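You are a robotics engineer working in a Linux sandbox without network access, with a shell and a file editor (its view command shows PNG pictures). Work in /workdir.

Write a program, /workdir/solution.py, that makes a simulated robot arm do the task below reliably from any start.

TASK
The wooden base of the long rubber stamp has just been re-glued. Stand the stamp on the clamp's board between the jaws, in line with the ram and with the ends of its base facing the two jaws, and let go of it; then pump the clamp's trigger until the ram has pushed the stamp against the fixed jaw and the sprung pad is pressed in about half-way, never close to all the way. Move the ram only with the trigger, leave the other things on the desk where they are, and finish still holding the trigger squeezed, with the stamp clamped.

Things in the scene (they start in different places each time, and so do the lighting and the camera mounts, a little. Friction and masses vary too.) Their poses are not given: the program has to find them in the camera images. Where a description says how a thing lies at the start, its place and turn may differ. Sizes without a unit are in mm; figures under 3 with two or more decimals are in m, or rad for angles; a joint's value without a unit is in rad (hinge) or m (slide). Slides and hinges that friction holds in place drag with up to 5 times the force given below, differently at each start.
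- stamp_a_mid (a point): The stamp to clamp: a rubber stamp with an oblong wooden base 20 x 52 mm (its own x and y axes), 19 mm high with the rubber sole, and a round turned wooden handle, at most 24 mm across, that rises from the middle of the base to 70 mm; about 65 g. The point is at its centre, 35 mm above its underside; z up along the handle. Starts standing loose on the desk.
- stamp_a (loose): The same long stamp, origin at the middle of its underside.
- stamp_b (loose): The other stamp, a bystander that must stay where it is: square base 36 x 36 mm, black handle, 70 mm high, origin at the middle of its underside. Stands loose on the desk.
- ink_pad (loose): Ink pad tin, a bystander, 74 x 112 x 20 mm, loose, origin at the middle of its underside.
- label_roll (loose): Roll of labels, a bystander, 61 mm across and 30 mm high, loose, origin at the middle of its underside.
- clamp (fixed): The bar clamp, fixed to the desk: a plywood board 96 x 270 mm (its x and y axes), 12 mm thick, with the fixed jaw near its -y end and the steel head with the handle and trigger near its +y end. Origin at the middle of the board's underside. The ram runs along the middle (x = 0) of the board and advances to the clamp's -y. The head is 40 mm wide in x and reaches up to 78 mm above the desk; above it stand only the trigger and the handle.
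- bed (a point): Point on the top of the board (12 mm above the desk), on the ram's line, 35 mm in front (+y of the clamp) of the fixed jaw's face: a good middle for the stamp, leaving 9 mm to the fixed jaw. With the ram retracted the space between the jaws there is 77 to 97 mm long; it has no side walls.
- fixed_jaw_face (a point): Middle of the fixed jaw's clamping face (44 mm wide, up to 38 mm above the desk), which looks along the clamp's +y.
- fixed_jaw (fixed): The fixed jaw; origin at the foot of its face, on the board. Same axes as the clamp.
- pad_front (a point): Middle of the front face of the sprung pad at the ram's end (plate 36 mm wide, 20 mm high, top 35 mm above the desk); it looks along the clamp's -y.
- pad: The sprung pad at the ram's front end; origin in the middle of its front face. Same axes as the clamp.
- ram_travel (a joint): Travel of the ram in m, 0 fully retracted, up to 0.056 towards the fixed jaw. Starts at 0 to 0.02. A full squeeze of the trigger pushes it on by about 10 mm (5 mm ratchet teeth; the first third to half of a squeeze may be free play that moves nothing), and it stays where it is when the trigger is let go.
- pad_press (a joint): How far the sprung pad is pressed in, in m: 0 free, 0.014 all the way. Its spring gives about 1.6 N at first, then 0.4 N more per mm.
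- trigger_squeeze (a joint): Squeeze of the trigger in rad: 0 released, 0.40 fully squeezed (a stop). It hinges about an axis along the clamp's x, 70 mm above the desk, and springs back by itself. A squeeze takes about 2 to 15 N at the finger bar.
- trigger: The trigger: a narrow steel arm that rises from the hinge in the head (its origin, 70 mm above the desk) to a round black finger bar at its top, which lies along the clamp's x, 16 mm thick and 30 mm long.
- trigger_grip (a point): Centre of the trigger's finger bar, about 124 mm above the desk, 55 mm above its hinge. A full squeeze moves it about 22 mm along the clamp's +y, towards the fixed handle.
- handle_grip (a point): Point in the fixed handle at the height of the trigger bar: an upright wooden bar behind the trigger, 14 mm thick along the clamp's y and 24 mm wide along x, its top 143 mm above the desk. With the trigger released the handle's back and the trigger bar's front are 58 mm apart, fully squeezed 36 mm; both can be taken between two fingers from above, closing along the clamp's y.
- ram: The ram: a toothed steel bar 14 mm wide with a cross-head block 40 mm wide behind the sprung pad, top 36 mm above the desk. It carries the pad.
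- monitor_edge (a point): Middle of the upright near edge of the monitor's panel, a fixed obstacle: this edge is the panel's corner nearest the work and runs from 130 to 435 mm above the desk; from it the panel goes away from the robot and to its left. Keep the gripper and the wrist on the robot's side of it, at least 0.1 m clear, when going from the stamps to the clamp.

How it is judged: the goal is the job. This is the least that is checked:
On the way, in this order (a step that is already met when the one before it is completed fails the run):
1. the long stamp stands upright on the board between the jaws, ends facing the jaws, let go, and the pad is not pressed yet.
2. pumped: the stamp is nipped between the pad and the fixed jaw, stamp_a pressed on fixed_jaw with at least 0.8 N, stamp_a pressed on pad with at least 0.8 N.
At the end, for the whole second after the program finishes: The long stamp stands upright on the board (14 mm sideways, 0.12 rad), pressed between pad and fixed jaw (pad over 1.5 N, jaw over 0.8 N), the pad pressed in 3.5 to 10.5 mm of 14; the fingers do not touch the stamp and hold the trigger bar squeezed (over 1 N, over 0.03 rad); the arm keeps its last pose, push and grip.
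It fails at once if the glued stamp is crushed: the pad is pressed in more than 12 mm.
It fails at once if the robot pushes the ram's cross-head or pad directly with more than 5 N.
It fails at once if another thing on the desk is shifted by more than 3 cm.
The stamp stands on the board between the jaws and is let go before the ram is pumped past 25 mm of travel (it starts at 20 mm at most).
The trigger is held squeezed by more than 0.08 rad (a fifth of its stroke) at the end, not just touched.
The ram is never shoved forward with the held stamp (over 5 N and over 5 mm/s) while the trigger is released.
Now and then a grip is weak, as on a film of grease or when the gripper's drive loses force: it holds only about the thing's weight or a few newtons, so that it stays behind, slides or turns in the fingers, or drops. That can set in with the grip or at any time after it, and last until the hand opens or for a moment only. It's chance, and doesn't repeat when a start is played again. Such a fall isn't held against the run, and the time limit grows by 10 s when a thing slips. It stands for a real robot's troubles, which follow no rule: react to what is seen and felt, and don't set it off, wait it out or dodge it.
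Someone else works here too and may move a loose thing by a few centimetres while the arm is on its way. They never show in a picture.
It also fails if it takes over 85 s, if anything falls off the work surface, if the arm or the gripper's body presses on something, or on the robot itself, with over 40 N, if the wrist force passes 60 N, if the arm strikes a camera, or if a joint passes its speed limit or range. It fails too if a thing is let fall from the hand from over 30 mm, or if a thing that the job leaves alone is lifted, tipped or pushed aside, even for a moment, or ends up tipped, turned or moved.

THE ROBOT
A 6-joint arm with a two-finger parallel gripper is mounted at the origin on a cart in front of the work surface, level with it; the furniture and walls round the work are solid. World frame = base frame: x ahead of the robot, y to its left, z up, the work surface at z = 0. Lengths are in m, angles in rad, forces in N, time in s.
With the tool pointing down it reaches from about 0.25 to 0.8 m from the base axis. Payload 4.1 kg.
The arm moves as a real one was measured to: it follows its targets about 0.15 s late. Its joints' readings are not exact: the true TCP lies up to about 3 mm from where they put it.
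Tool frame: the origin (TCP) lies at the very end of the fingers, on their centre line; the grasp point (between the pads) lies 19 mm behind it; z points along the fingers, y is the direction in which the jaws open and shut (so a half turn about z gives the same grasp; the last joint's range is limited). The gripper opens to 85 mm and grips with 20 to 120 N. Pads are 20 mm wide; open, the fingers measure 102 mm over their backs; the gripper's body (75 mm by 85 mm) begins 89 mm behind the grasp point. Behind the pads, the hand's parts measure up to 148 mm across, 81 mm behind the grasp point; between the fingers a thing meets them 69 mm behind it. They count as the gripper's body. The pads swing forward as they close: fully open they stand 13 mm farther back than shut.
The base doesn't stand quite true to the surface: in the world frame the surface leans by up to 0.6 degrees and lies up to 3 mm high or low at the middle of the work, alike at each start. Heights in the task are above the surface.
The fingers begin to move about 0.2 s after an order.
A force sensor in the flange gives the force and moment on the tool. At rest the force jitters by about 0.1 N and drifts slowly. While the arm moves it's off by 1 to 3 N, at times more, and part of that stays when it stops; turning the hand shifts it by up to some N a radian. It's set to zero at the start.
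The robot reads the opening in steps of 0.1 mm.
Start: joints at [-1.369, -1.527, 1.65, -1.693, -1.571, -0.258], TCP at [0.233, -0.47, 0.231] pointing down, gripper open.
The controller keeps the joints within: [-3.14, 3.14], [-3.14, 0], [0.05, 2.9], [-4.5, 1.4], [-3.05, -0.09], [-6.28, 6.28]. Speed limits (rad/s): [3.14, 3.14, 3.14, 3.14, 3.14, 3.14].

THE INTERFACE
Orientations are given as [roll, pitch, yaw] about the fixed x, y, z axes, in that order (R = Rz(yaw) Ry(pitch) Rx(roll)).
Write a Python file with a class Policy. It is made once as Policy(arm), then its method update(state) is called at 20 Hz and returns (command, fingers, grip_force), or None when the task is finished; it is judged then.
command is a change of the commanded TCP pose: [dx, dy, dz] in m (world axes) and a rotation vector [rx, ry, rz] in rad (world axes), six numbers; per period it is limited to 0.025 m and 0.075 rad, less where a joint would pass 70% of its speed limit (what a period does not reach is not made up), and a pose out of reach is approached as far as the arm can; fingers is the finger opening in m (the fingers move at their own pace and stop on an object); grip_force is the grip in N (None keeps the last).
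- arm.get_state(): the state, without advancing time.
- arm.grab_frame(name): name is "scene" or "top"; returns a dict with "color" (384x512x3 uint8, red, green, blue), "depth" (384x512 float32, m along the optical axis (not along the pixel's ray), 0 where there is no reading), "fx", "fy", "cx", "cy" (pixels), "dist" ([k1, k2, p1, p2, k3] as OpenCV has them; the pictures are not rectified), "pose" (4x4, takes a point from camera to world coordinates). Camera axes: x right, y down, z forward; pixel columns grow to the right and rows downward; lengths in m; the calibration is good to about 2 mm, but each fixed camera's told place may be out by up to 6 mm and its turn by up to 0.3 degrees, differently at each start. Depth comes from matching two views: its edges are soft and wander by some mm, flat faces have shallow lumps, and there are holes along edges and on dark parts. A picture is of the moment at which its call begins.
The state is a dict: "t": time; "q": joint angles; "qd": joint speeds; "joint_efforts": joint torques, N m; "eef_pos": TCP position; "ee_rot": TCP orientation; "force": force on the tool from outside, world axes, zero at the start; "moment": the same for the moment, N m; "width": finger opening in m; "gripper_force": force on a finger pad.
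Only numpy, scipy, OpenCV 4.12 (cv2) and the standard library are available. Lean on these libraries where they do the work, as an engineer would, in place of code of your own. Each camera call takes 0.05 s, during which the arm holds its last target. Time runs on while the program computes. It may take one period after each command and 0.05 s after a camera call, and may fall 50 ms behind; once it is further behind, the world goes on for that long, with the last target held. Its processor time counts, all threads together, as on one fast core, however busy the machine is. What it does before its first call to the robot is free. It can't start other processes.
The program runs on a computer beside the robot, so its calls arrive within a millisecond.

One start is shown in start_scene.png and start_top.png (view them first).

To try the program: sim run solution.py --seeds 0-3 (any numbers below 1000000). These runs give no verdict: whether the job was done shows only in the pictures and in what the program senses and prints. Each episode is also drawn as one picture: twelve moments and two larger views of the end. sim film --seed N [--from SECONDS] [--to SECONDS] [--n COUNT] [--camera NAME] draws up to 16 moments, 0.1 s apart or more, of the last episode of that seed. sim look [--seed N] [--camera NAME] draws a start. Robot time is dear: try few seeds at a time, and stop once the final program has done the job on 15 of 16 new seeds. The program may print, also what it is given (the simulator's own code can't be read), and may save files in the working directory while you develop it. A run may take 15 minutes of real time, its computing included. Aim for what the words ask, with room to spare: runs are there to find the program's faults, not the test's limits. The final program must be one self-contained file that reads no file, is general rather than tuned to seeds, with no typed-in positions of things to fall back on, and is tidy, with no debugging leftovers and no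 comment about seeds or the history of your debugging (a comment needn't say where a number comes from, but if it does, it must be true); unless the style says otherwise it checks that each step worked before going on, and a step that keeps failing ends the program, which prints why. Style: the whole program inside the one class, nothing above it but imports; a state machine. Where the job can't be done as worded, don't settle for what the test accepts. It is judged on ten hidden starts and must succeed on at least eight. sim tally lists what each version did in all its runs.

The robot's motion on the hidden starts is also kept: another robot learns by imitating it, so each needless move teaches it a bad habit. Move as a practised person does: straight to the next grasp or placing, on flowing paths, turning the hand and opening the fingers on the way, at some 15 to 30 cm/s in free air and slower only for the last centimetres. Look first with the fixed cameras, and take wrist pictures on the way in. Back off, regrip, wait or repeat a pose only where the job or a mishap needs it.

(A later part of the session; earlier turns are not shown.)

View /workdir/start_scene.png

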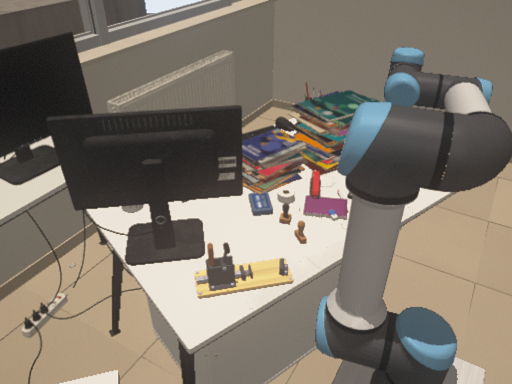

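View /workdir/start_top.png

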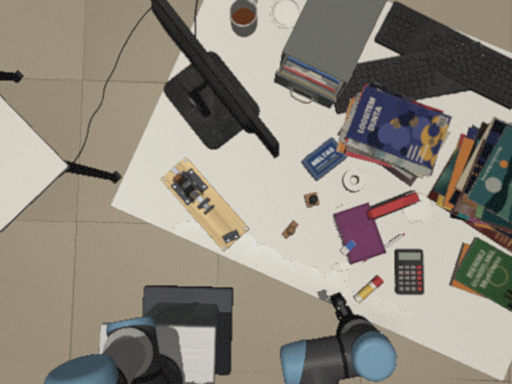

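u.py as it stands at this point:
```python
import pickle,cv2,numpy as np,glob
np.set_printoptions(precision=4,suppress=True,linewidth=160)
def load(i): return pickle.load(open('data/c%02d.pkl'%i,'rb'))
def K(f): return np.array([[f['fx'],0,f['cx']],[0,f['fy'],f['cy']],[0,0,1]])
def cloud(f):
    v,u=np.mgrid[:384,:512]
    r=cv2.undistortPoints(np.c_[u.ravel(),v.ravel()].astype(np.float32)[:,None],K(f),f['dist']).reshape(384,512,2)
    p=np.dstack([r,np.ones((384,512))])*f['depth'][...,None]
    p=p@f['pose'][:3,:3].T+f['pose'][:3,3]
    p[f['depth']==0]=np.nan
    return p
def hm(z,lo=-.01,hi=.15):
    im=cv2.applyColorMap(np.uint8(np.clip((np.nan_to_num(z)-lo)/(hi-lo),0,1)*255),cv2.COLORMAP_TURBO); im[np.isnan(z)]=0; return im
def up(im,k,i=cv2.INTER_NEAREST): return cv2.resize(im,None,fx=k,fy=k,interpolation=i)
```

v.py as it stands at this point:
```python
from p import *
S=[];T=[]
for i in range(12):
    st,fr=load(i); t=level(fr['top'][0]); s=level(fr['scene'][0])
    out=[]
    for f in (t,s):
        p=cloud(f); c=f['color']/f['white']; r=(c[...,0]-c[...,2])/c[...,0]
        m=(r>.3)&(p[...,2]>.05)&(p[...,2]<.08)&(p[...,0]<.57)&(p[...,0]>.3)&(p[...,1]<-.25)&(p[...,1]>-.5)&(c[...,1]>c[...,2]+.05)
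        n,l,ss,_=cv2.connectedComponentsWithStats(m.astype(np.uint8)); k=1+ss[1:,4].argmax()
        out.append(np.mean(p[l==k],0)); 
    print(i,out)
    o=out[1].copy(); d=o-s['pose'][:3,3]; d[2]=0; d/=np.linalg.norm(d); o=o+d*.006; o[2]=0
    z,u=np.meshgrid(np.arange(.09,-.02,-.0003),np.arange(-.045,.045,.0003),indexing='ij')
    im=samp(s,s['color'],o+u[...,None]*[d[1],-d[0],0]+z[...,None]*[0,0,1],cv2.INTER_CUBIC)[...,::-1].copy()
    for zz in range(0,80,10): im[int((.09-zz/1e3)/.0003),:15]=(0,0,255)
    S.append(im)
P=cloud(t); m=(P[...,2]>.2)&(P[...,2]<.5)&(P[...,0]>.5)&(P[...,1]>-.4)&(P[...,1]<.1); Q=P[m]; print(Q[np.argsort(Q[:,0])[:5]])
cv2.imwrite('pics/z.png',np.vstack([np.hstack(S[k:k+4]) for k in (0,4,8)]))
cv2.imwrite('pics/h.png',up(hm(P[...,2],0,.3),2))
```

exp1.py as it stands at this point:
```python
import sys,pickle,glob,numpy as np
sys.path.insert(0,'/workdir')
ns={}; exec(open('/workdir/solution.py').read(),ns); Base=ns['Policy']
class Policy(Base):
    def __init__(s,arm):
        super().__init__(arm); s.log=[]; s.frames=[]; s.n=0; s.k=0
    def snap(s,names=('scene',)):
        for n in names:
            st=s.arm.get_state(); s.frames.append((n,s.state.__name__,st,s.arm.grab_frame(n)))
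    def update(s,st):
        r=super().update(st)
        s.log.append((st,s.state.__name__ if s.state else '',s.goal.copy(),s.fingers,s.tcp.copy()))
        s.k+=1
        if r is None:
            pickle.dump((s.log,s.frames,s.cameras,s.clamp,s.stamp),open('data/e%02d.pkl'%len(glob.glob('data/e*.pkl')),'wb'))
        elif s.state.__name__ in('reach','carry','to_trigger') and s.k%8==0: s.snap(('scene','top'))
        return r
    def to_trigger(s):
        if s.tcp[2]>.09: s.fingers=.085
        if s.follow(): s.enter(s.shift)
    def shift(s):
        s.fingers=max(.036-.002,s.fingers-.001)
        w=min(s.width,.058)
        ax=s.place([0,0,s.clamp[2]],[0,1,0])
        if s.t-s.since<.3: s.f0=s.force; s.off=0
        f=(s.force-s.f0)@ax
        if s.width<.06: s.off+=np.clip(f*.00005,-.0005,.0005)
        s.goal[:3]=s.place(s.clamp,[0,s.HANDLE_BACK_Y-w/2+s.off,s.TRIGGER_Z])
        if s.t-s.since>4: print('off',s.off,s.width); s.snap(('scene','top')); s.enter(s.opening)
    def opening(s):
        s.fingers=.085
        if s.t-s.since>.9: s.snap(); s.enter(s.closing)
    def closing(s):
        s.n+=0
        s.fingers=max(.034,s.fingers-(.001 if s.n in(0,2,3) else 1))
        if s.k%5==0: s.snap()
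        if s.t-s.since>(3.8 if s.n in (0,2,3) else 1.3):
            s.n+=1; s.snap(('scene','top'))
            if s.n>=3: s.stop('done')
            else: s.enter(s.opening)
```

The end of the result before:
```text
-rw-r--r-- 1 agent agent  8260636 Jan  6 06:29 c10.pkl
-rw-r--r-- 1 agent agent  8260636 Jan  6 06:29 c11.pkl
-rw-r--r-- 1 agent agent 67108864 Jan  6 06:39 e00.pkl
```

```bash
cd /workdir; rm data/e00.pkl; python3 - <<'E'
s=open('exp1.py').read()
s=s.replace("""            pickle.dump((s.log,s.frames,s.cameras,s.clamp,s.stamp),open('data/e%02d.pkl'%len(glob.glob('data/e*.pkl')),'wb'))""",
"""            k=len(glob.glob('data/e??.pkl'))
            pickle.dump((s.log,s.cameras,s.clamp,s.stamp),open('data/e%02d.pkl'%k,'wb'))
            for j in range(0,len(s.frames),30): pickle.dump(s.frames[j:j+30],open('data/e%02d_%03d.pkl'%(k,j),'wb'))""")
s=s.replace("s.n in(0,2,3)","s.n in(0,3)").replace("s.n in (0,2,3)","s.n in (0,3)").replace("s.n>=3","s.n>=4")
open('exp1.py','w').write(s)
E
sim run exp1.py --seeds 5-5
cat >> u.py <<'E'
def ep(k):
    log,cams,clamp,stamp=pickle.load(open('data/e%02d.pkl'%k,'rb'))
    fr=sum([pickle.load(open(f,'rb')) for f in sorted(glob.glob('data/e%02d_*.pkl'%k))],[])
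    return log,cams,clamp,stamp,fr
E
cat > v.py <<'E'
from u import *
log,cams,clamp,stamp,fr=ep(0)
ax=np.array([-np.sin(clamp[2]),np.cos(clamp[2]),0])
for i,(st,n,g,f,tcp) in enumerate(log):
    if n in('grasp','set_down','release') or i%2==0: print('%.2f %-9s cmd%.1f w%.1f p%.1f'%(st['t'],n,f*1e3,st['width']*1e3,st['gripper_force']),((tcp-g[:3])*1e3).round(1),'z%.1f'%(tcp[2]*1e3),st['force'].round(1),'%.1f'%(st['force']@ax))
E
python3 v.py
```

```text
seed 5: ran (28.47 s, 0.23 s of it while the program computed)
  peaks (forces smoothed over 0.04 s; joint_speed as a share of its limit): {'wrist_N': 29.83, 'joint_speed': 0.37}
  printed:
    off -0.0016743977916084279 0.034584000000000004
    done
seed 5 drawn, picture: /workdir/pics/film_14_5.png
1 run
0.00 reach     cmd50.0 w85.4 p0.0 [-0. -0.  0.] z229.5 [0. 0. 0.] 0.0
0.29 reach     cmd50.0 w85.4 p0.0 [-7.6 -1.3  2.6] z229.4 [-0.4 -0.   0.1] -0.3
0.39 reach     cmd50.0 w85.4 p0.0 [-17.7  -3.    6.2] z228.5 [-0.8  0.1  0.9] -0.4
0.49 reach     cmd50.0 w72.0 p0.0 [-29.7  -5.1  10.3] z225.9 [-1.2  0.5 -0.1] -0.4
0.69 reach     cmd50.0 w50.0 p0.0 [-54.8  -9.2  19.5] z217.2 [-0.1 -0.7  0.4] -0.6
0.79 reach     cmd50.0 w50.0 p0.0 [-66.1 -11.5  24.1] z212.7 [-2.5 -0.1  0.7] -1.8
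0.89 reach     cmd50.0 w50.0 p0.0 [-61.  -11.2  22.9] z202.0 [ 0.2  0.2 -0.1] 0.3
0.99 reach     cmd50.0 w50.0 p0.0 [-52.8  -9.7  20.3] z189.7 [-1.4  1.   1.4] -0.2
1.19 reach     cmd50.0 w50.0 p0.0 [-56.8  -9.5  23.2] z172.1 [-1.3  0.3  0.3] -0.7
1.29 reach     cmd50.0 w50.0 p0.0 [-65.4 -11.4  28.6] z166.4 [-2.7 -0.2  1.5] -2.0
1.39 reach     cmd50.0 w50.0 p0.0 [-58.7 -10.9  28.4] z154.0 [-0.5 -2.3  0.7] -2.0
1.49 reach     cmd50.0 w50.0 p0.0 [-44.2  -8.3  24.9] z139.0 [-0.1 -0.7  0.3] -0.5
1.69 reach     cmd50.0 w50.0 p0.0 [-16.6  -2.7  23.9] z117.2 [-0.4 -0.5 -0.4] -0.7
1.79 reach     cmd50.0 w50.0 p0.0 [-8.1 -1.8 33.5] z109.8 [-1.3 -2.1  2.2] -2.4
1.89 reach     cmd50.0 w50.0 p0.0 [-2.4 -0.6 39.8] z93.1 [-0.6 -0.6  0.9] -0.9
1.99 reach     cmd50.0 w50.0 p0.0 [-0.4 -0.4 39.2] z73.7 [-0.1 -0.6  1.6] -0.5
2.19 reach     cmd50.0 w50.0 p0.0 [-0.2  0.2 26.3] z39.6 [-0.8 -0.5 -0.4] -0.9
2.29 reach     cmd50.0 w50.0 p0.0 [ 0.2 -0.3 22.4] z30.0 [-0.4 -0.7  2.3] -0.8
2.39 reach     cmd50.0 w50.0 p0.0 [-0.1 -0.  10.5] z16.5 [-1.4 -1.3 -0.3] -1.9
2.49 grasp     cmd0.0 w50.0 p0.0 [-0.1  0.1  3.4] z9.4 [-0.3 -1.  -0.1] -1.0
2.54 grasp     cmd0.0 w50.0 p0.0 [-0.1  0.1  1.7] z7.7 [-0.6 -0.8  0.2] -1.0
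2.59 grasp     cmd0.0 w50.0 p0.0 [-0.1  0.1  0.8] z6.8 [-0.8 -0.7  0.3] -1.0
2.64 grasp     cmd0.0 w50.0 p0.0 [-0.1  0.   0.4] z6.4 [-0.5 -0.8  0.3] -0.9
2.69 grasp     cmd0.0 w50.0 p0.0 [-0.   0.   0.2] z6.2 [-0.9 -1.   0.1] -1.3
2.74 grasp     cmd0.0 w44.0 p0.0 [-0.   0.   0.1] z6.1 [-0.7 -0.8  0.4] -1.1
2.79 grasp     cmd0.0 w36.5 p0.0 [-0.  0.  0.] z6.0 [-0.8 -1.1  0.6] -1.4
2.84 grasp     cmd0.0 w29.1 p0.0 [-0.  0.  0.] z6.0 [-0.7 -0.8  0.3] -1.1
2.89 carry     cmd0.0 w21.9 p30.3 [-0. -0.  0.] z6.0 [-0.9 -0.5  6.2] -1.0
3.09 carry     cmd0.0 w21.5 p39.0 [  0.1  -0.  -21.7] z6.2 [-0.6 -1.   1. ] -1.1
3.19 carry     cmd0.0 w21.5 p39.1 [ -0.4   0.5 -38.2] z10.7 [-0.7 -1.3 -3. ] -1.4
3.29 carry     cmd0.0 w21.5 p39.1 [ -0.1   0.1 -45. ] z28.9 [-1.1 -0.7  0.4] -1.3
3.39 carry     cmd0.0 w21.5 p39.1 [  1.9  -1.3 -41.1] z51.3 [-0.5 -1.  -0.9] -1.1
3.59 carry     cmd0.0 w21.5 p39.1 [ 24.2 -15.8 -17.7] z87.3 [-1.1 -0.6 -0.3] -1.2
3.69 carry     cmd0.0 w21.5 p39.1 [ 35.  -29.3 -10.1] z94.9 [ 2.1 -1.9 -1.1] 0.1
3.79 carry     cmd0.0 w21.5 p39.1 [ 28.3 -34.6  -3.1] z101.9 [-0.1 -2.6 -0.5] -2.0
3.89 carry     cmd0.0 w21.5 p39.1 [ 19.9 -35.   -0.5] z104.5 [-0.7 -0.6 -1.7] -0.9
4.09 carry     cmd0.0 w21.5 p39.1 [ 10.7 -39.7   0.2] z105.2 [-1.3 -1.8 -0.5] -2.2
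4.19 carry     cmd0.0 w21.5 p39.1 [  7.4 -45.    0.1] z105.1 [-1.4 -4.4 -0.1] -4.2
4.29 carry     cmd0.0 w21.5 p39.1 [  2.  -38.6   0. ] z105.0 [-2.1 -1.8  0.2] -2.7
4.39 carry     cmd0.0 w21.5 p39.1 [ -2.1 -35.7   0.1] z105.1 [-1.3 -2.5  0.2] -2.7
4.59 carry     cmd0.0 w21.5 p39.1 [-13.2 -44.    0.1] z105.1 [-1.2 -3.7 -0.6] -3.5
4.69 carry     cmd0.0 w21.5 p39.1 [-19.  -55.9  -0. ] z105.0 [-2.7 -5.6 -1. ] -6.0
4.79 carry     cmd0.0 w21.5 p39.1 [-11.7 -50.1   0. ] z104.9 [-2.7 -3.9 -1.3] -4.7
4.89 carry     cmd0.0 w21.5 p39.1 [ -4.4 -36.8   5. ] z104.9 [-1.7 -1.8 -1.8] -2.5
5.09 carry     cmd0.0 w21.5 p39.1 [ -0.5 -10.   33.6] z101.0 [-1.2 -3.1 -0.5] -3.1
5.19 carry     cmd0.0 w21.5 p39.1 [ 0.6 -5.1 44.5] z93.8 [-0.2 -4.   3.3] -3.1
5.29 carry     cmd0.0 w21.5 p39.1 [ 0.5 -1.7 33.5] z70.4 [-1.4 -3.8 -1.7] -3.8
5.39 carry     cmd0.0 w21.5 p39.1 [ 0.1 -0.4 22.2] z50.9 [-0.6 -3.5 -2.2] -3.0
5.59 set_down  cmd0.0 w21.5 p39.1 [-0.2  0.1  9.3] z31.3 [-0.6 -4.3 -0.8] -3.6
5.64 set_down  cmd0.0 w21.5 p39.1 [-0.1  0.   8.3] z29.5 [-1.3 -4.4 -0. ] -4.1
5.69 set_down  cmd0.0 w21.5 p39.1 [-0.  -0.   6.7] z27.2 [-0.9 -4.5 -0.2] -3.9
5.74 set_down  cmd0.0 w21.5 p39.1 [-0.  -0.   5.1] z24.9 [-0.9 -4.  -0.4] -3.5
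5.79 set_down  cmd0.0 w21.5 p39.1 [-0.1  0.   4.1] z23.1 [-1.  -4.6 -0.3] -4.1
5.84 set_down  cmd0.0 w21.5 p39.1 [-0.1  0.   3.5] z21.7 [-1.1 -4.5  0. ] -4.0
5.89 set_down  cmd0.0 w21.5 p39.1 [-0.1  0.   3.2] z20.7 [-1.  -4.4 -0.1] -3.9
5.94 set_down  cmd0.0 w21.5 p39.1 [-0.1  0.   3. ] z19.8 [-1.2 -4.  -0.4] -3.8
5.99 set_down  cmd0.0 w21.5 p39.1 [-0.1  0.   2.9] z18.9 [-0.8 -4.2  0. ] -3.7
6.04 set_down  cmd0.0 w21.5 p39.1 [-0.1  0.   2.9] z18.1 [-0.4 -4.5 -0.4] -3.6
6.09 release   cmd50.0 w21.5 p39.7 [-0.1  0.   0. ] z17.4 [-0.5 -3.3  3. ] -2.7
6.14 release   cmd50.0 w21.5 p40.3 [ 0.4 -0.1 -0.3] z17.1 [-1.3 -1.2 14.7] -1.8
6.19 release   cmd50.0 w21.5 p39.9 [ 0.5 -0.1 -0.3] z17.1 [-2.1 -1.9 11.3] -2.8
6.24 release   cmd50.0 w21.5 p39.4 [ 0.3 -0.  -0.2] z17.2 [-1.5 -3.1  5. ] -3.3
6.29 release   cmd50.0 w21.5 p39.2 [ 0.2 -0.  -0.1] z17.3 [-1.  -3.7  1.9] -3.4
6.34 release   cmd50.0 w27.5 p0.0 [ 0.1 -0.  -0.1] z17.3 [-1.  -4.4  0.3] -3.9
6.39 release   cmd50.0 w35.0 p0.0 [ 0.  -0.  -0.1] z17.3 [-1.1 -4.3  0.4] -3.9
6.49 to_trigger cmd50.0 w49.3 p0.0 [ 0.  -0.  -3.6] z17.4 [-0.9 -4.3  0.3] -3.8
6.59 to_trigger cmd50.0 w50.0 p0.0 [ -0.1   0.1 -13.4] z18.0 [-1.  -4.2 -0.5] -3.8
6.69 to_trigger cmd50.0 w50.0 p0.0 [ -0.2   0.1 -25.7] z23.2 [-1.1 -4.  -0.8] -3.7
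6.89 to_trigger cmd50.0 w50.0 p0.0 [  0.3  -0.2 -55.7] z44.6 [-0.9 -4.  -0.7] -3.6
6.99 to_trigger cmd50.0 w50.0 p0.0 [ -0.4   0.2 -66. ] z57.2 [-1.  -3.5 -3.9] -3.2
7.09 to_trigger cmd50.0 w50.0 p0.0 [  0.1  -0.7 -51.6] z88.2 [-1.9 -4.9  0.1] -4.9
7.19 to_trigger cmd85.0 w50.0 p0.0 [ -2.1  -4.  -34.1] z118.5 [-1.5 -4.1  2. ] -4.0
7.39 to_trigger cmd85.0 w55.9 p0.0 [-11.5 -13.2 -20.3] z148.5 [ 0.2 -6.2 -0.2] -4.5
7.49 to_trigger cmd85.0 w70.9 p0.0 [-15.4 -16.7 -17.4] z156.0 [ 0.  -5.7 -1. ] -4.2
7.59 to_trigger cmd85.0 w84.5 p0.0 [-14.2 -15.8 -10. ] z166.5 [ 0.1 -6.   0.3] -4.4
7.69 to_trigger cmd85.0 w85.0 p0.0 [-14.  -15.5  -6.1] z172.5 [-0.6 -5.8 -0. ] -4.6
7.89 to_trigger cmd85.0 w85.0 p0.0 [-17.8 -19.4  -2.7] z177.9 [ 1.1 -5.5  0. ] -3.3
7.99 to_trigger cmd85.0 w85.0 p0.0 [-21.2 -23.1  -1.9] z179.0 [ 0.6 -6.6 -0.5] -4.4
8.09 to_trigger cmd85.0 w85.0 p0.0 [-20.8 -22.8   0.5] z180.3 [ 1.9 -5.9  0.4] -3.0
8.19 to_trigger cmd85.0 w85.0 p0.0 [-21.9 -24.1   5.7] z180.5 [ 1.9 -5.5 -0.3] -2.8
8.39 to_trigger cmd85.0 w85.0 p0.0 [-8.6 -9.4 25.4] z175.9 [ 2.6 -5.  -0.5] -1.9
8.49 to_trigger cmd85.0 w85.0 p0.0 [-3.6 -4.7 36.2] z169.6 [ 2.8 -4.5  2.5] -1.4
8.59 to_trigger cmd85.0 w85.0 p0.0 [-1.  -1.4 28.9] z150.7 [ 3.4 -3.2 -0. ] -0.1
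8.69 to_trigger cmd85.0 w85.0 p0.0 [-0.3 -0.4 20.3] z134.2 [ 3.5 -5.4 -1. ] -1.6
8.89 shift     cmd85.0 w85.0 p0.0 [-0.2  0.   8.3] z116.3 [ 2.9 -4.9  0.3] -1.6
8.99 shift     cmd83.0 w85.0 p0.0 [ 0.  -0.   4.6] z112.6 [ 2.5 -5.1  0.7] -2.0
9.09 shift     cmd81.0 w85.0 p0.0 [-0.1  0.   1.4] z109.4 [ 2.6 -4.5  0.2] -1.5
9.19 shift     cmd79.0 w84.0 p0.0 [-0.1  0.   0.3] z108.3 [ 3.1 -4.6  0.7] -1.3
9.29 shift     cmd77.0 w82.0 p0.0 [-0.   0.   0.1] z108.1 [ 3.1 -4.7  0.6] -1.4
9.39 shift     cmd75.0 w80.0 p0.0 [-0. -0.  0.] z108.0 [ 2.9 -4.8  0.9] -1.5
9.49 shift     cmd73.0 w78.1 p0.0 [0. 0. 0.] z108.0 [ 3.  -4.6  1.1] -1.4
9.59 shift     cmd71.0 w76.0 p0.0 [-0.  0. -0.] z108.0 [ 3.  -4.8  0.9] -1.5
9.69 shift     cmd69.0 w74.0 p0.0 [-0.  0. -0.] z108.0 [ 3.  -4.6  0.7] -1.4
9.79 shift     cmd67.0 w72.0 p0.0 [-0. -0.  0.] z108.0 [ 3.1 -4.6  0.8] -1.2
9.89 shift     cmd65.0 w70.1 p0.0 [-0. -0.  0.] z108.0 [ 2.8 -4.6  1. ] -1.4
9.99 shift     cmd63.0 w68.0 p0.0 [-0.  0. -0.] z108.0 [ 3.  -4.8  0.8] -1.4
10.09 shift     cmd61.0 w66.0 p0.0 [-0. -0. -0.] z108.0 [ 3.  -4.5  0.7] -1.3
10.19 shift     cmd59.0 w64.1 p0.0 [-0. -0.  0.] z108.0 [ 3.1 -4.7  0.6] -1.3
10.29 shift     cmd57.0 w62.1 p0.0 [-0. -0. -0.] z108.0 [ 2.8 -4.6  0.7] -1.5
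10.39 shift     cmd55.0 w60.0 p0.0 [-0. -0. -0.] z108.0 [ 3.  -4.6  0.9] -1.3
10.49 shift     cmd53.0 w58.0 p0.8 [-0.  -0.1  0. ] z108.0 [ 1.5 -5.3  2.1] -2.9
10.59 shift     cmd51.0 w56.1 p3.3 [-0.4 -0.6  0.3] z108.3 [ 4.9 -2.1  2.8] 1.8
10.69 shift     cmd49.0 w54.1 p5.0 [-0.8 -1.1  0.6] z108.6 [5.9 0.4 5.9] 4.3
10.79 shift     cmd47.0 w52.3 p13.5 [-1.  -1.4  1. ] z109.0 [-0.  -0.6 14.2] -0.5
10.89 shift     cmd45.0 w50.3 p10.7 [-0.7 -1.1  1.3] z109.3 [-4.4 -1.8 18.4] -4.3
10.99 shift     cmd43.0 w48.3 p10.0 [-0.4 -0.9  1.4] z109.4 [-3.1 -2.4 18.3] -3.8
11.09 shift     cmd41.0 w46.2 p10.0 [-0.3 -1.   1.5] z109.5 [-1.7 -1.7 18.4] -2.4
11.19 shift     cmd39.0 w44.3 p10.0 [-0.3 -1.1  1.6] z109.6 [-0.4 -1.2 18.6] -1.1
11.29 shift     cmd37.0 w42.3 p9.8 [-0.3 -1.2  1.7] z109.7 [ 0.2 -1.  18.6] -0.5
11.39 shift     cmd35.0 w40.2 p9.3 [-0.3 -1.3  1.7] z109.7 [ 1.2 -1.5 17.7] -0.3
11.49 shift     cmd34.0 w38.3 p8.7 [-0.3 -1.4  1.7] z109.7 [ 1.3 -2.1 16.7] -0.7
11.59 shift     cmd34.0 w36.3 p8.1 [-0.3 -1.4  1.7] z109.7 [ 2.  -2.6 15.9] -0.6
11.69 shift     cmd34.0 w34.6 p24.5 [-0.2 -1.3  1.8] z109.8 [-5.5 -4.7 24.4] -7.2
11.79 shift     cmd34.0 w34.6 p23.7 [ 0.6 -0.4  1.8] z109.8 [-11.6  -7.9  26.7] -13.7
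11.89 shift     cmd34.0 w34.6 p23.9 [1.2 0.2 1.8] z109.8 [-10.1  -7.3  25.8] -12.2
11.99 shift     cmd34.0 w34.6 p25.0 [1.5 0.5 1.8] z109.8 [-4.3 -4.1 23. ] -5.9
12.09 shift     cmd34.0 w34.6 p26.3 [1.3 0.3 1.8] z109.8 [ 1.7 -0.8 20.1] 0.5
12.19 shift     cmd34.0 w34.6 p26.9 [ 1.  -0.   1.8] z109.8 [ 4.2  0.6 19.1] 3.3
12.29 shift     cmd34.0 w34.6 p26.7 [ 0.8 -0.2  1.8] z109.8 [ 2.7 -0.2 19.9] 1.7
12.39 shift     cmd34.0 w34.6 p26.2 [ 0.8 -0.2  1.8] z109.8 [ 0.7 -1.4 21.1] -0.5
12.49 shift     cmd34.0 w34.6 p25.8 [ 0.9 -0.2  1.8] z109.8 [-1.4 -2.3 22.1] -2.6
12.59 shift     cmd34.0 w34.6 p25.7 [ 1.  -0.   1.8] z109.8 [-1.8 -2.6 22. ] -3.1
12.69 shift     cmd34.0 w34.6 p25.8 [1.  0.  1.8] z109.8 [-1.3 -2.2 21.7] -2.5
12.79 shift     cmd34.0 w34.6 p25.9 [ 1.  -0.   1.8] z109.8 [-0.6 -2.2 21. ] -2.0
12.89 shift     cmd34.0 w34.6 p26.1 [ 1.  -0.   1.8] z109.8 [ 0.3 -1.7 21. ] -1.0
13.09 opening   cmd85.0 w34.6 p26.1 [ 1.  -0.1  1.8] z109.8 [ 0.6 -1.6 20.8] -0.8
13.19 opening   cmd85.0 w34.6 p26.1 [ 1.  -0.   1.8] z109.8 [ 0.4 -1.7 21. ] -1.0
13.29 opening   cmd85.0 w34.6 p26.1 [ 1.  -0.1  1.8] z109.8 [ 0.2 -1.8 21.1] -1.2
13.39 opening   cmd85.0 w47.9 p0.1 [ 0.  -0.   0.3] z108.3 [ 2.3 -5.3 -0.4] -2.4
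13.49 opening   cmd85.0 w63.0 p0.0 [-0.1 -0.  -0. ] z108.0 [ 2.5 -5.3 -0. ] -2.2
13.59 opening   cmd85.0 w77.9 p0.0 [-0.1 -0.  -0.1] z107.9 [ 2.4 -4.8  0.1] -1.9
13.69 opening   cmd85.0 w85.0 p0.0 [-0. -0.  0.] z108.0 [ 2.4 -5.1 -0. ] -2.1
13.79 opening   cmd85.0 w85.0 p0.0 [-0.  0. -0.] z108.0 [ 2.5 -5.3 -0.3] -2.2
13.89 closing   cmd85.0 w85.0 p0.0 [-0. -0.  0.] z108.0 [ 2.4 -5.1 -0.1] -2.1
14.04 closing   cmd83.0 w85.0 p0.0 [-0. -0. -0.] z108.0 [ 2.6 -5.1 -0.1] -2.0
14.19 closing   cmd81.0 w85.0 p0.0 [-0.  0.  0.] z108.0 [ 2.5 -5.2 -0.1] -2.1
14.29 closing   cmd79.0 w83.1 p0.0 [-0. -0. -0.] z108.0 [ 2.6 -5.2 -0.2] -2.1
14.39 closing   cmd77.0 w82.0 p0.0 [-0.  0.  0.] z108.0 [ 2.7 -5.2 -0.3] -2.0
14.54 closing   cmd75.0 w79.0 p0.3 [-0. -0. -0.] z108.0 [ 2.3 -5.6  0.8] -2.5
14.64 closing   cmd73.0 w78.1 p0.8 [-0.1 -0.1  0.1] z108.1 [ 1.5 -6.   1.1] -3.4
14.79 closing   cmd71.0 w75.1 p0.8 [-0.  -0.2  0.1] z108.1 [ 1.2 -6.3  1.4] -3.8
14.89 closing   cmd69.0 w73.1 p0.8 [-0.  -0.2  0.1] z108.1 [ 1.6 -6.5  1.7] -3.7
14.99 closing   cmd67.0 w72.0 p1.4 [-0.1 -0.3  0.1] z108.1 [ 0.4 -6.6  2.8] -4.6
15.14 closing   cmd65.0 w69.2 p4.2 [-0.3 -0.8  0.3] z108.3 [-4.7 -9.7  7.5] -10.3
15.24 closing   cmd63.0 w68.1 p5.0 [-0.4 -0.9  0.4] z108.4 [ -6.  -10.2   9. ] -11.5
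15.39 closing   cmd61.0 w65.2 p6.2 [-0.4 -1.3  0.6] z108.6 [ -7.1 -12.3  11.1] -13.8
15.49 closing   cmd59.0 w63.1 p6.0 [-0.3 -1.3  0.7] z108.7 [ -6.4 -12.5  11. ] -13.5
15.59 closing   cmd57.0 w62.2 p5.9 [-0.3 -1.3  0.7] z108.7 [ -5.8 -12.8  10.7] -13.4
15.74 closing   cmd55.0 w59.2 p5.6 [-0.2 -1.3  0.7] z108.7 [ -5.1 -12.7   9.9] -12.8
15.84 closing   cmd53.0 w58.2 p5.5 [-0.2 -1.3  0.7] z108.7 [ -4.8 -12.4  10.1] -12.3
15.99 closing   cmd51.0 w55.2 p5.2 [-0.2 -1.2  0.7] z108.7 [ -4.4 -12.6   9.7] -12.3
16.09 closing   cmd49.0 w53.2 p5.1 [-0.2 -1.2  0.6] z108.6 [ -4.1 -12.2   9.4] -11.7
16.19 closing   cmd47.0 w52.1 p5.0 [-0.2 -1.2  0.6] z108.6 [ -4.  -12.4   9. ] -11.8
16.34 closing   cmd45.0 w49.1 p4.7 [-0.1 -1.1  0.6] z108.6 [ -3.4 -12.3   8.5] -11.3
16.44 closing   cmd43.0 w48.1 p4.7 [-0.1 -1.1  0.6] z108.6 [ -3.5 -11.9   8.5] -11.1
16.59 closing   cmd41.0 w45.2 p4.5 [-0.1 -1.1  0.6] z108.6 [ -2.9 -11.6   8. ] -10.5
16.69 closing   cmd39.0 w43.1 p4.3 [-0.1 -1.   0.5] z108.5 [ -2.8 -11.1   7.9] -10.0
16.79 closing   cmd37.0 w42.2 p4.3 [-0.1 -1.   0.6] z108.6 [ -2.5 -11.4   8.3] -10.1
16.94 closing   cmd35.0 w39.2 p4.1 [-0.1 -1.   0.5] z108.5 [ -2.9 -10.9   7.5] -10.0
17.04 closing   cmd34.0 w38.1 p5.2 [ 0.1 -0.8  0.6] z108.6 [-0.9 -9.5  7.6] -7.6
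17.19 closing   cmd34.0 w35.4 p13.8 [ 0.8 -0.1  0.9] z108.9 [ 6.3 -3.4  7.5] 1.8
17.29 closing   cmd34.0 w34.6 p26.0 [ 0.9 -0.   1. ] z109.0 [ 6.9 -2.6  8.6] 2.8
17.39 closing   cmd34.0 w34.6 p26.0 [ 0.9 -0.   1. ] z109.0 [ 6.5 -2.5  8.9] 2.6
17.54 closing   cmd34.0 w34.6 p26.0 [ 0.8 -0.   1. ] z109.0 [ 6.8 -2.5  8.7] 2.7
17.64 closing   cmd34.0 w34.6 p26.0 [ 0.9 -0.   1. ] z109.0 [ 6.6 -2.5  8.9] 2.7
17.89 opening   cmd85.0 w34.6 p26.0 [ 0.9 -0.   1. ] z109.0 [ 6.5 -2.6  8.7] 2.5
17.99 opening   cmd85.0 w34.6 p26.0 [0.9 0.  1. ] z109.0 [ 6.8 -2.4  8.7] 2.8
18.09 opening   cmd85.0 w34.6 p26.0 [0.9 0.  1. ] z109.0 [ 6.9 -2.8  9.1] 2.6
18.19 opening   cmd85.0 w47.9 p0.1 [ 0.  -0.   0.1] z108.1 [ 2.2 -4.6  0.1] -1.9
18.29 opening   cmd85.0 w63.0 p0.0 [-0.1 -0.1 -0.1] z107.9 [ 2.3 -4.9  0.4] -2.1
18.39 opening   cmd85.0 w77.9 p0.0 [-0.1 -0.  -0.1] z107.9 [ 2.3 -4.9  0.2] -2.1
18.49 opening   cmd85.0 w85.0 p0.0 [-0.  0. -0.] z108.0 [ 2.5 -4.6  0.2] -1.7
18.59 opening   cmd85.0 w85.0 p0.0 [-0.  0. -0.] z108.0 [ 2.7 -4.7  0. ] -1.6
18.74 closing   cmd34.0 w85.0 p0.0 [-0. -0. -0.] z108.0 [ 2.4 -4.7  0.3] -1.8
18.84 closing   cmd34.0 w85.0 p0.0 [-0. -0. -0.] z108.0 [ 2.6 -4.8  0.2] -1.7
18.99 closing   cmd34.0 w79.0 p0.1 [-0.  0.  0.] z108.0 [ 2.5 -5.  -0. ] -1.9
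19.09 closing   cmd34.0 w64.3 p6.2 [-0.4 -1.1  0.4] z108.4 [ -7.9 -14.4  11.5] -15.9
19.19 closing   cmd34.0 w49.3 p4.9 [-0.2 -1.3  0.7] z108.7 [ -5.  -12.9   8.8] -12.8
19.34 closing   cmd34.0 w34.6 p26.0 [ 0.9 -0.1  1.1] z109.1 [ 7.  -3.   8.9] 2.5
19.44 closing   cmd34.0 w34.6 p26.1 [ 0.9 -0.   1.1] z109.1 [ 6.9 -3.   9.3] 2.5
19.59 closing   cmd34.0 w34.6 p26.1 [ 0.9 -0.   1.1] z109.1 [ 7.1 -3.   9.6] 2.6
19.69 closing   cmd34.0 w34.6 p26.1 [ 0.9 -0.   1.1] z109.1 [ 6.8 -3.2  9.6] 2.3
19.79 closing   cmd34.0 w34.6 p26.1 [ 0.9 -0.   1.1] z109.1 [ 6.9 -3.2  9.6] 2.3
19.94 opening   cmd34.0 w34.6 p26.1 [ 0.9 -0.   1.1] z109.1 [ 7.1 -3.2  9.5] 2.4
20.14 opening   cmd85.0 w34.6 p26.1 [ 0.9 -0.   1.1] z109.1 [ 6.9 -3.3  9.4] 2.2
20.24 opening   cmd85.0 w34.6 p26.1 [ 0.9 -0.   1.1] z109.1 [ 6.7 -3.1  9.2] 2.2
20.34 opening   cmd85.0 w40.5 p0.3 [ 0.3 -0.1  0.5] z108.5 [ 2.8 -5.5 -0.5] -2.1
20.44 opening   cmd85.0 w55.4 p0.2 [-0. -0.  0.] z108.0 [ 2.6 -5.  -0.3] -1.9
20.54 opening   cmd85.0 w70.5 p0.0 [-0. -0. -0.] z108.0 [ 3.  -5.1  0.3] -1.7
20.64 opening   cmd85.0 w84.4 p0.0 [-0. -0. -0.] z108.0 [ 2.9 -5.1  0.2] -1.8
20.74 opening   cmd85.0 w85.0 p0.0 [0. 0. 0.] z108.0 [ 3.  -5.3  0.1] -1.8
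20.84 opening   cmd85.0 w85.0 p0.0 [-0.  0. -0.] z108.0 [ 3.1 -5.  -0.1] -1.5
20.99 closing   cmd34.0 w85.0 p0.0 [-0.  0. -0.] z108.0 [ 2.9 -5.1  0.2] -1.8
21.14 closing   cmd34.0 w85.0 p0.0 [-0. -0.  0.] z108.0 [ 2.8 -5.   0.2] -1.8
21.24 closing   cmd34.0 w85.0 p0.0 [-0.  0. -0.] z108.0 [ 3.1 -5.   0.1] -1.6
21.39 closing   cmd34.0 w64.3 p6.6 [-0.4 -1.   0.3] z108.3 [ -7.9 -14.7  12.9] -16.1
21.49 closing   cmd34.0 w49.3 p5.0 [-0.2 -1.3  0.7] z108.7 [ -4.8 -13.1   9.2] -12.9
21.59 closing   cmd34.0 w35.1 p16.6 [ 0.7 -0.3  1. ] z109.0 [13.8  3.2  6.2] 11.7
21.74 closing   cmd34.0 w34.6 p26.1 [ 0.9 -0.   1.1] z109.1 [ 6.8 -3.1  9.5] 2.3
21.84 closing   cmd34.0 w34.6 p26.1 [ 0.9 -0.   1.1] z109.1 [ 6.7 -2.9  9.9] 2.4
21.99 closing   cmd34.0 w34.6 p26.1 [ 0.9 -0.   1.1] z109.1 [ 6.6 -3.  10.1] 2.3
22.09 closing   cmd34.0 w34.6 p26.1 [ 0.9 -0.   1.1] z109.1 [ 7.1 -2.9  9.5] 2.7
22.19 opening   cmd34.0 w34.6 p26.1 [ 0.9 -0.   1.1] z109.1 [ 6.8 -3.   9.7] 2.4
22.44 opening   cmd85.0 w34.6 p26.1 [ 0.9 -0.1  1.1] z109.1 [ 6.9 -3.  10. ] 2.5
22.54 opening   cmd85.0 w34.6 p26.1 [ 0.9 -0.   1.1] z109.1 [ 6.8 -2.9  9.9] 2.5
22.64 opening   cmd85.0 w40.5 p0.3 [ 0.3 -0.1  0.5] z108.5 [ 2.4 -5.2 -0.1] -2.2
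22.74 opening   cmd85.0 w55.4 p0.2 [-0. -0. -0.] z108.0 [ 2.7 -4.7 -0.3] -1.6
22.84 opening   cmd85.0 w70.5 p0.0 [-0. -0. -0.] z108.0 [ 2.9 -4.6  0.3] -1.4
22.94 opening   cmd85.0 w84.4 p0.0 [-0.  0. -0.] z108.0 [ 2.7 -4.9 -0.3] -1.7
23.04 opening   cmd85.0 w85.0 p0.0 [-0.  0. -0.] z108.0 [ 2.9 -4.6 -0. ] -1.4
23.14 closing   cmd85.0 w85.0 p0.0 [-0. -0. -0.] z108.0 [ 2.8 -4.8 -0.2] -1.6
23.29 closing   cmd83.0 w85.0 p0.0 [-0. -0. -0.] z108.0 [ 2.9 -4.8  0.2] -1.5
23.39 closing   cmd81.0 w85.0 p0.0 [-0.  0. -0.] z108.0 [ 2.8 -4.7  0.3] -1.5
23.54 closing   cmd79.0 w83.1 p0.0 [-0. -0. -0.] z108.0 [ 2.8 -4.8 -0.1] -1.7
23.64 closing   cmd77.0 w82.0 p0.0 [-0. -0. -0.] z108.0 [ 3.1 -4.9  0.1] -1.5
23.79 closing   cmd75.0 w79.0 p0.3 [-0. -0.  0.] z108.0 [ 2.3 -5.3  0.7] -2.3
23.89 closing   cmd73.0 w77.0 p0.8 [-0.1 -0.2  0.1] z108.1 [ 1.4 -6.   1.8] -3.5
23.99 closing   cmd71.0 w76.0 p0.8 [-0.  -0.2  0.1] z108.1 [ 1.8 -6.1  1.4] -3.3
24.14 closing   cmd69.0 w73.1 p0.8 [-0.  -0.2  0.1] z108.1 [ 1.5 -6.2  1.4] -3.6
24.24 closing   cmd67.0 w72.0 p1.0 [-0.1 -0.2  0.1] z108.1 [ 1.2 -6.7  2. ] -4.1
24.39 closing   cmd65.0 w69.2 p3.6 [-0.3 -0.7  0.3] z108.3 [-3.3 -9.   6.5] -8.9
24.49 closing   cmd63.0 w67.2 p5.7 [-0.4 -1.   0.4] z108.4 [ -7.3 -11.2  10.2] -13.2
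24.59 closing   cmd61.0 w66.2 p6.3 [-0.5 -1.2  0.5] z108.5 [ -8.2 -12.   11.3] -14.3
24.74 closing   cmd59.0 w63.1 p5.7 [-0.3 -1.3  0.7] z108.7 [ -5.8 -12.2  10.4] -12.9
24.84 closing   cmd57.0 w62.1 p6.0 [-0.3 -1.3  0.6] z108.6 [ -6.2 -12.7  11. ] -13.6
24.99 closing   cmd55.0 w59.2 p6.2 [-0.3 -1.4  0.7] z108.7 [ -6.4 -13.3  11.5] -14.1
25.09 closing   cmd53.0 w57.1 p6.1 [-0.3 -1.4  0.7] z108.7 [ -5.7 -13.5  11.2] -13.8
25.19 closing   cmd51.0 w56.2 p6.0 [-0.2 -1.4  0.7] z108.7 [ -5.6 -13.4  11.3] -13.6
25.34 closing   cmd49.0 w53.2 p5.9 [-0.2 -1.4  0.7] z108.7 [ -5.3 -13.3  10.5] -13.4
25.44 closing   cmd47.0 w52.1 p5.8 [-0.2 -1.4  0.7] z108.7 [ -5.1 -13.1  10.4] -13.1
25.59 closing   cmd45.0 w49.1 p5.6 [-0.2 -1.3  0.7] z108.7 [ -5.1 -13.2  10.2] -13.2
25.69 closing   cmd43.0 w47.2 p5.5 [-0.2 -1.3  0.7] z108.7 [ -4.5 -12.7  10.1] -12.4
25.79 closing   cmd41.0 w46.1 p5.5 [-0.2 -1.3  0.7] z108.7 [ -4.3 -13.   10.1] -12.5
25.94 closing   cmd39.0 w43.1 p5.3 [-0.2 -1.3  0.7] z108.7 [ -4.2 -12.9   9.7] -12.3
26.04 closing   cmd37.0 w42.2 p5.2 [-0.1 -1.3  0.6] z108.6 [ -4.2 -12.4   9.5] -12.0
26.19 closing   cmd35.0 w39.2 p5.5 [-0.1 -1.2  0.7] z108.7 [ -3.4 -11.7   9.4] -10.9
26.29 closing   cmd34.0 w37.2 p8.3 [ 0.4 -0.7  0.9] z108.9 [ 1.4 -7.5  8.7] -4.5
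26.39 closing   cmd34.0 w36.3 p9.8 [ 0.7 -0.4  1. ] z109.0 [ 4.4 -5.6  8.7] -1.1
26.54 closing   cmd34.0 w34.6 p25.9 [ 1.  -0.1  1.2] z109.2 [ 6.9 -3.  10.4] 2.5
26.64 closing   cmd34.0 w34.6 p25.9 [ 1.  -0.1  1.2] z109.2 [ 6.9 -2.9 10.1] 2.5
26.79 closing   cmd34.0 w34.6 p25.9 [ 1.  -0.1  1.2] z109.2 [ 6.6 -2.9 10.6] 2.4
26.89 closing   cmd34.0 w34.6 p25.9 [ 1.  -0.1  1.2] z109.2 [ 6.7 -3.  10.5] 2.4
```

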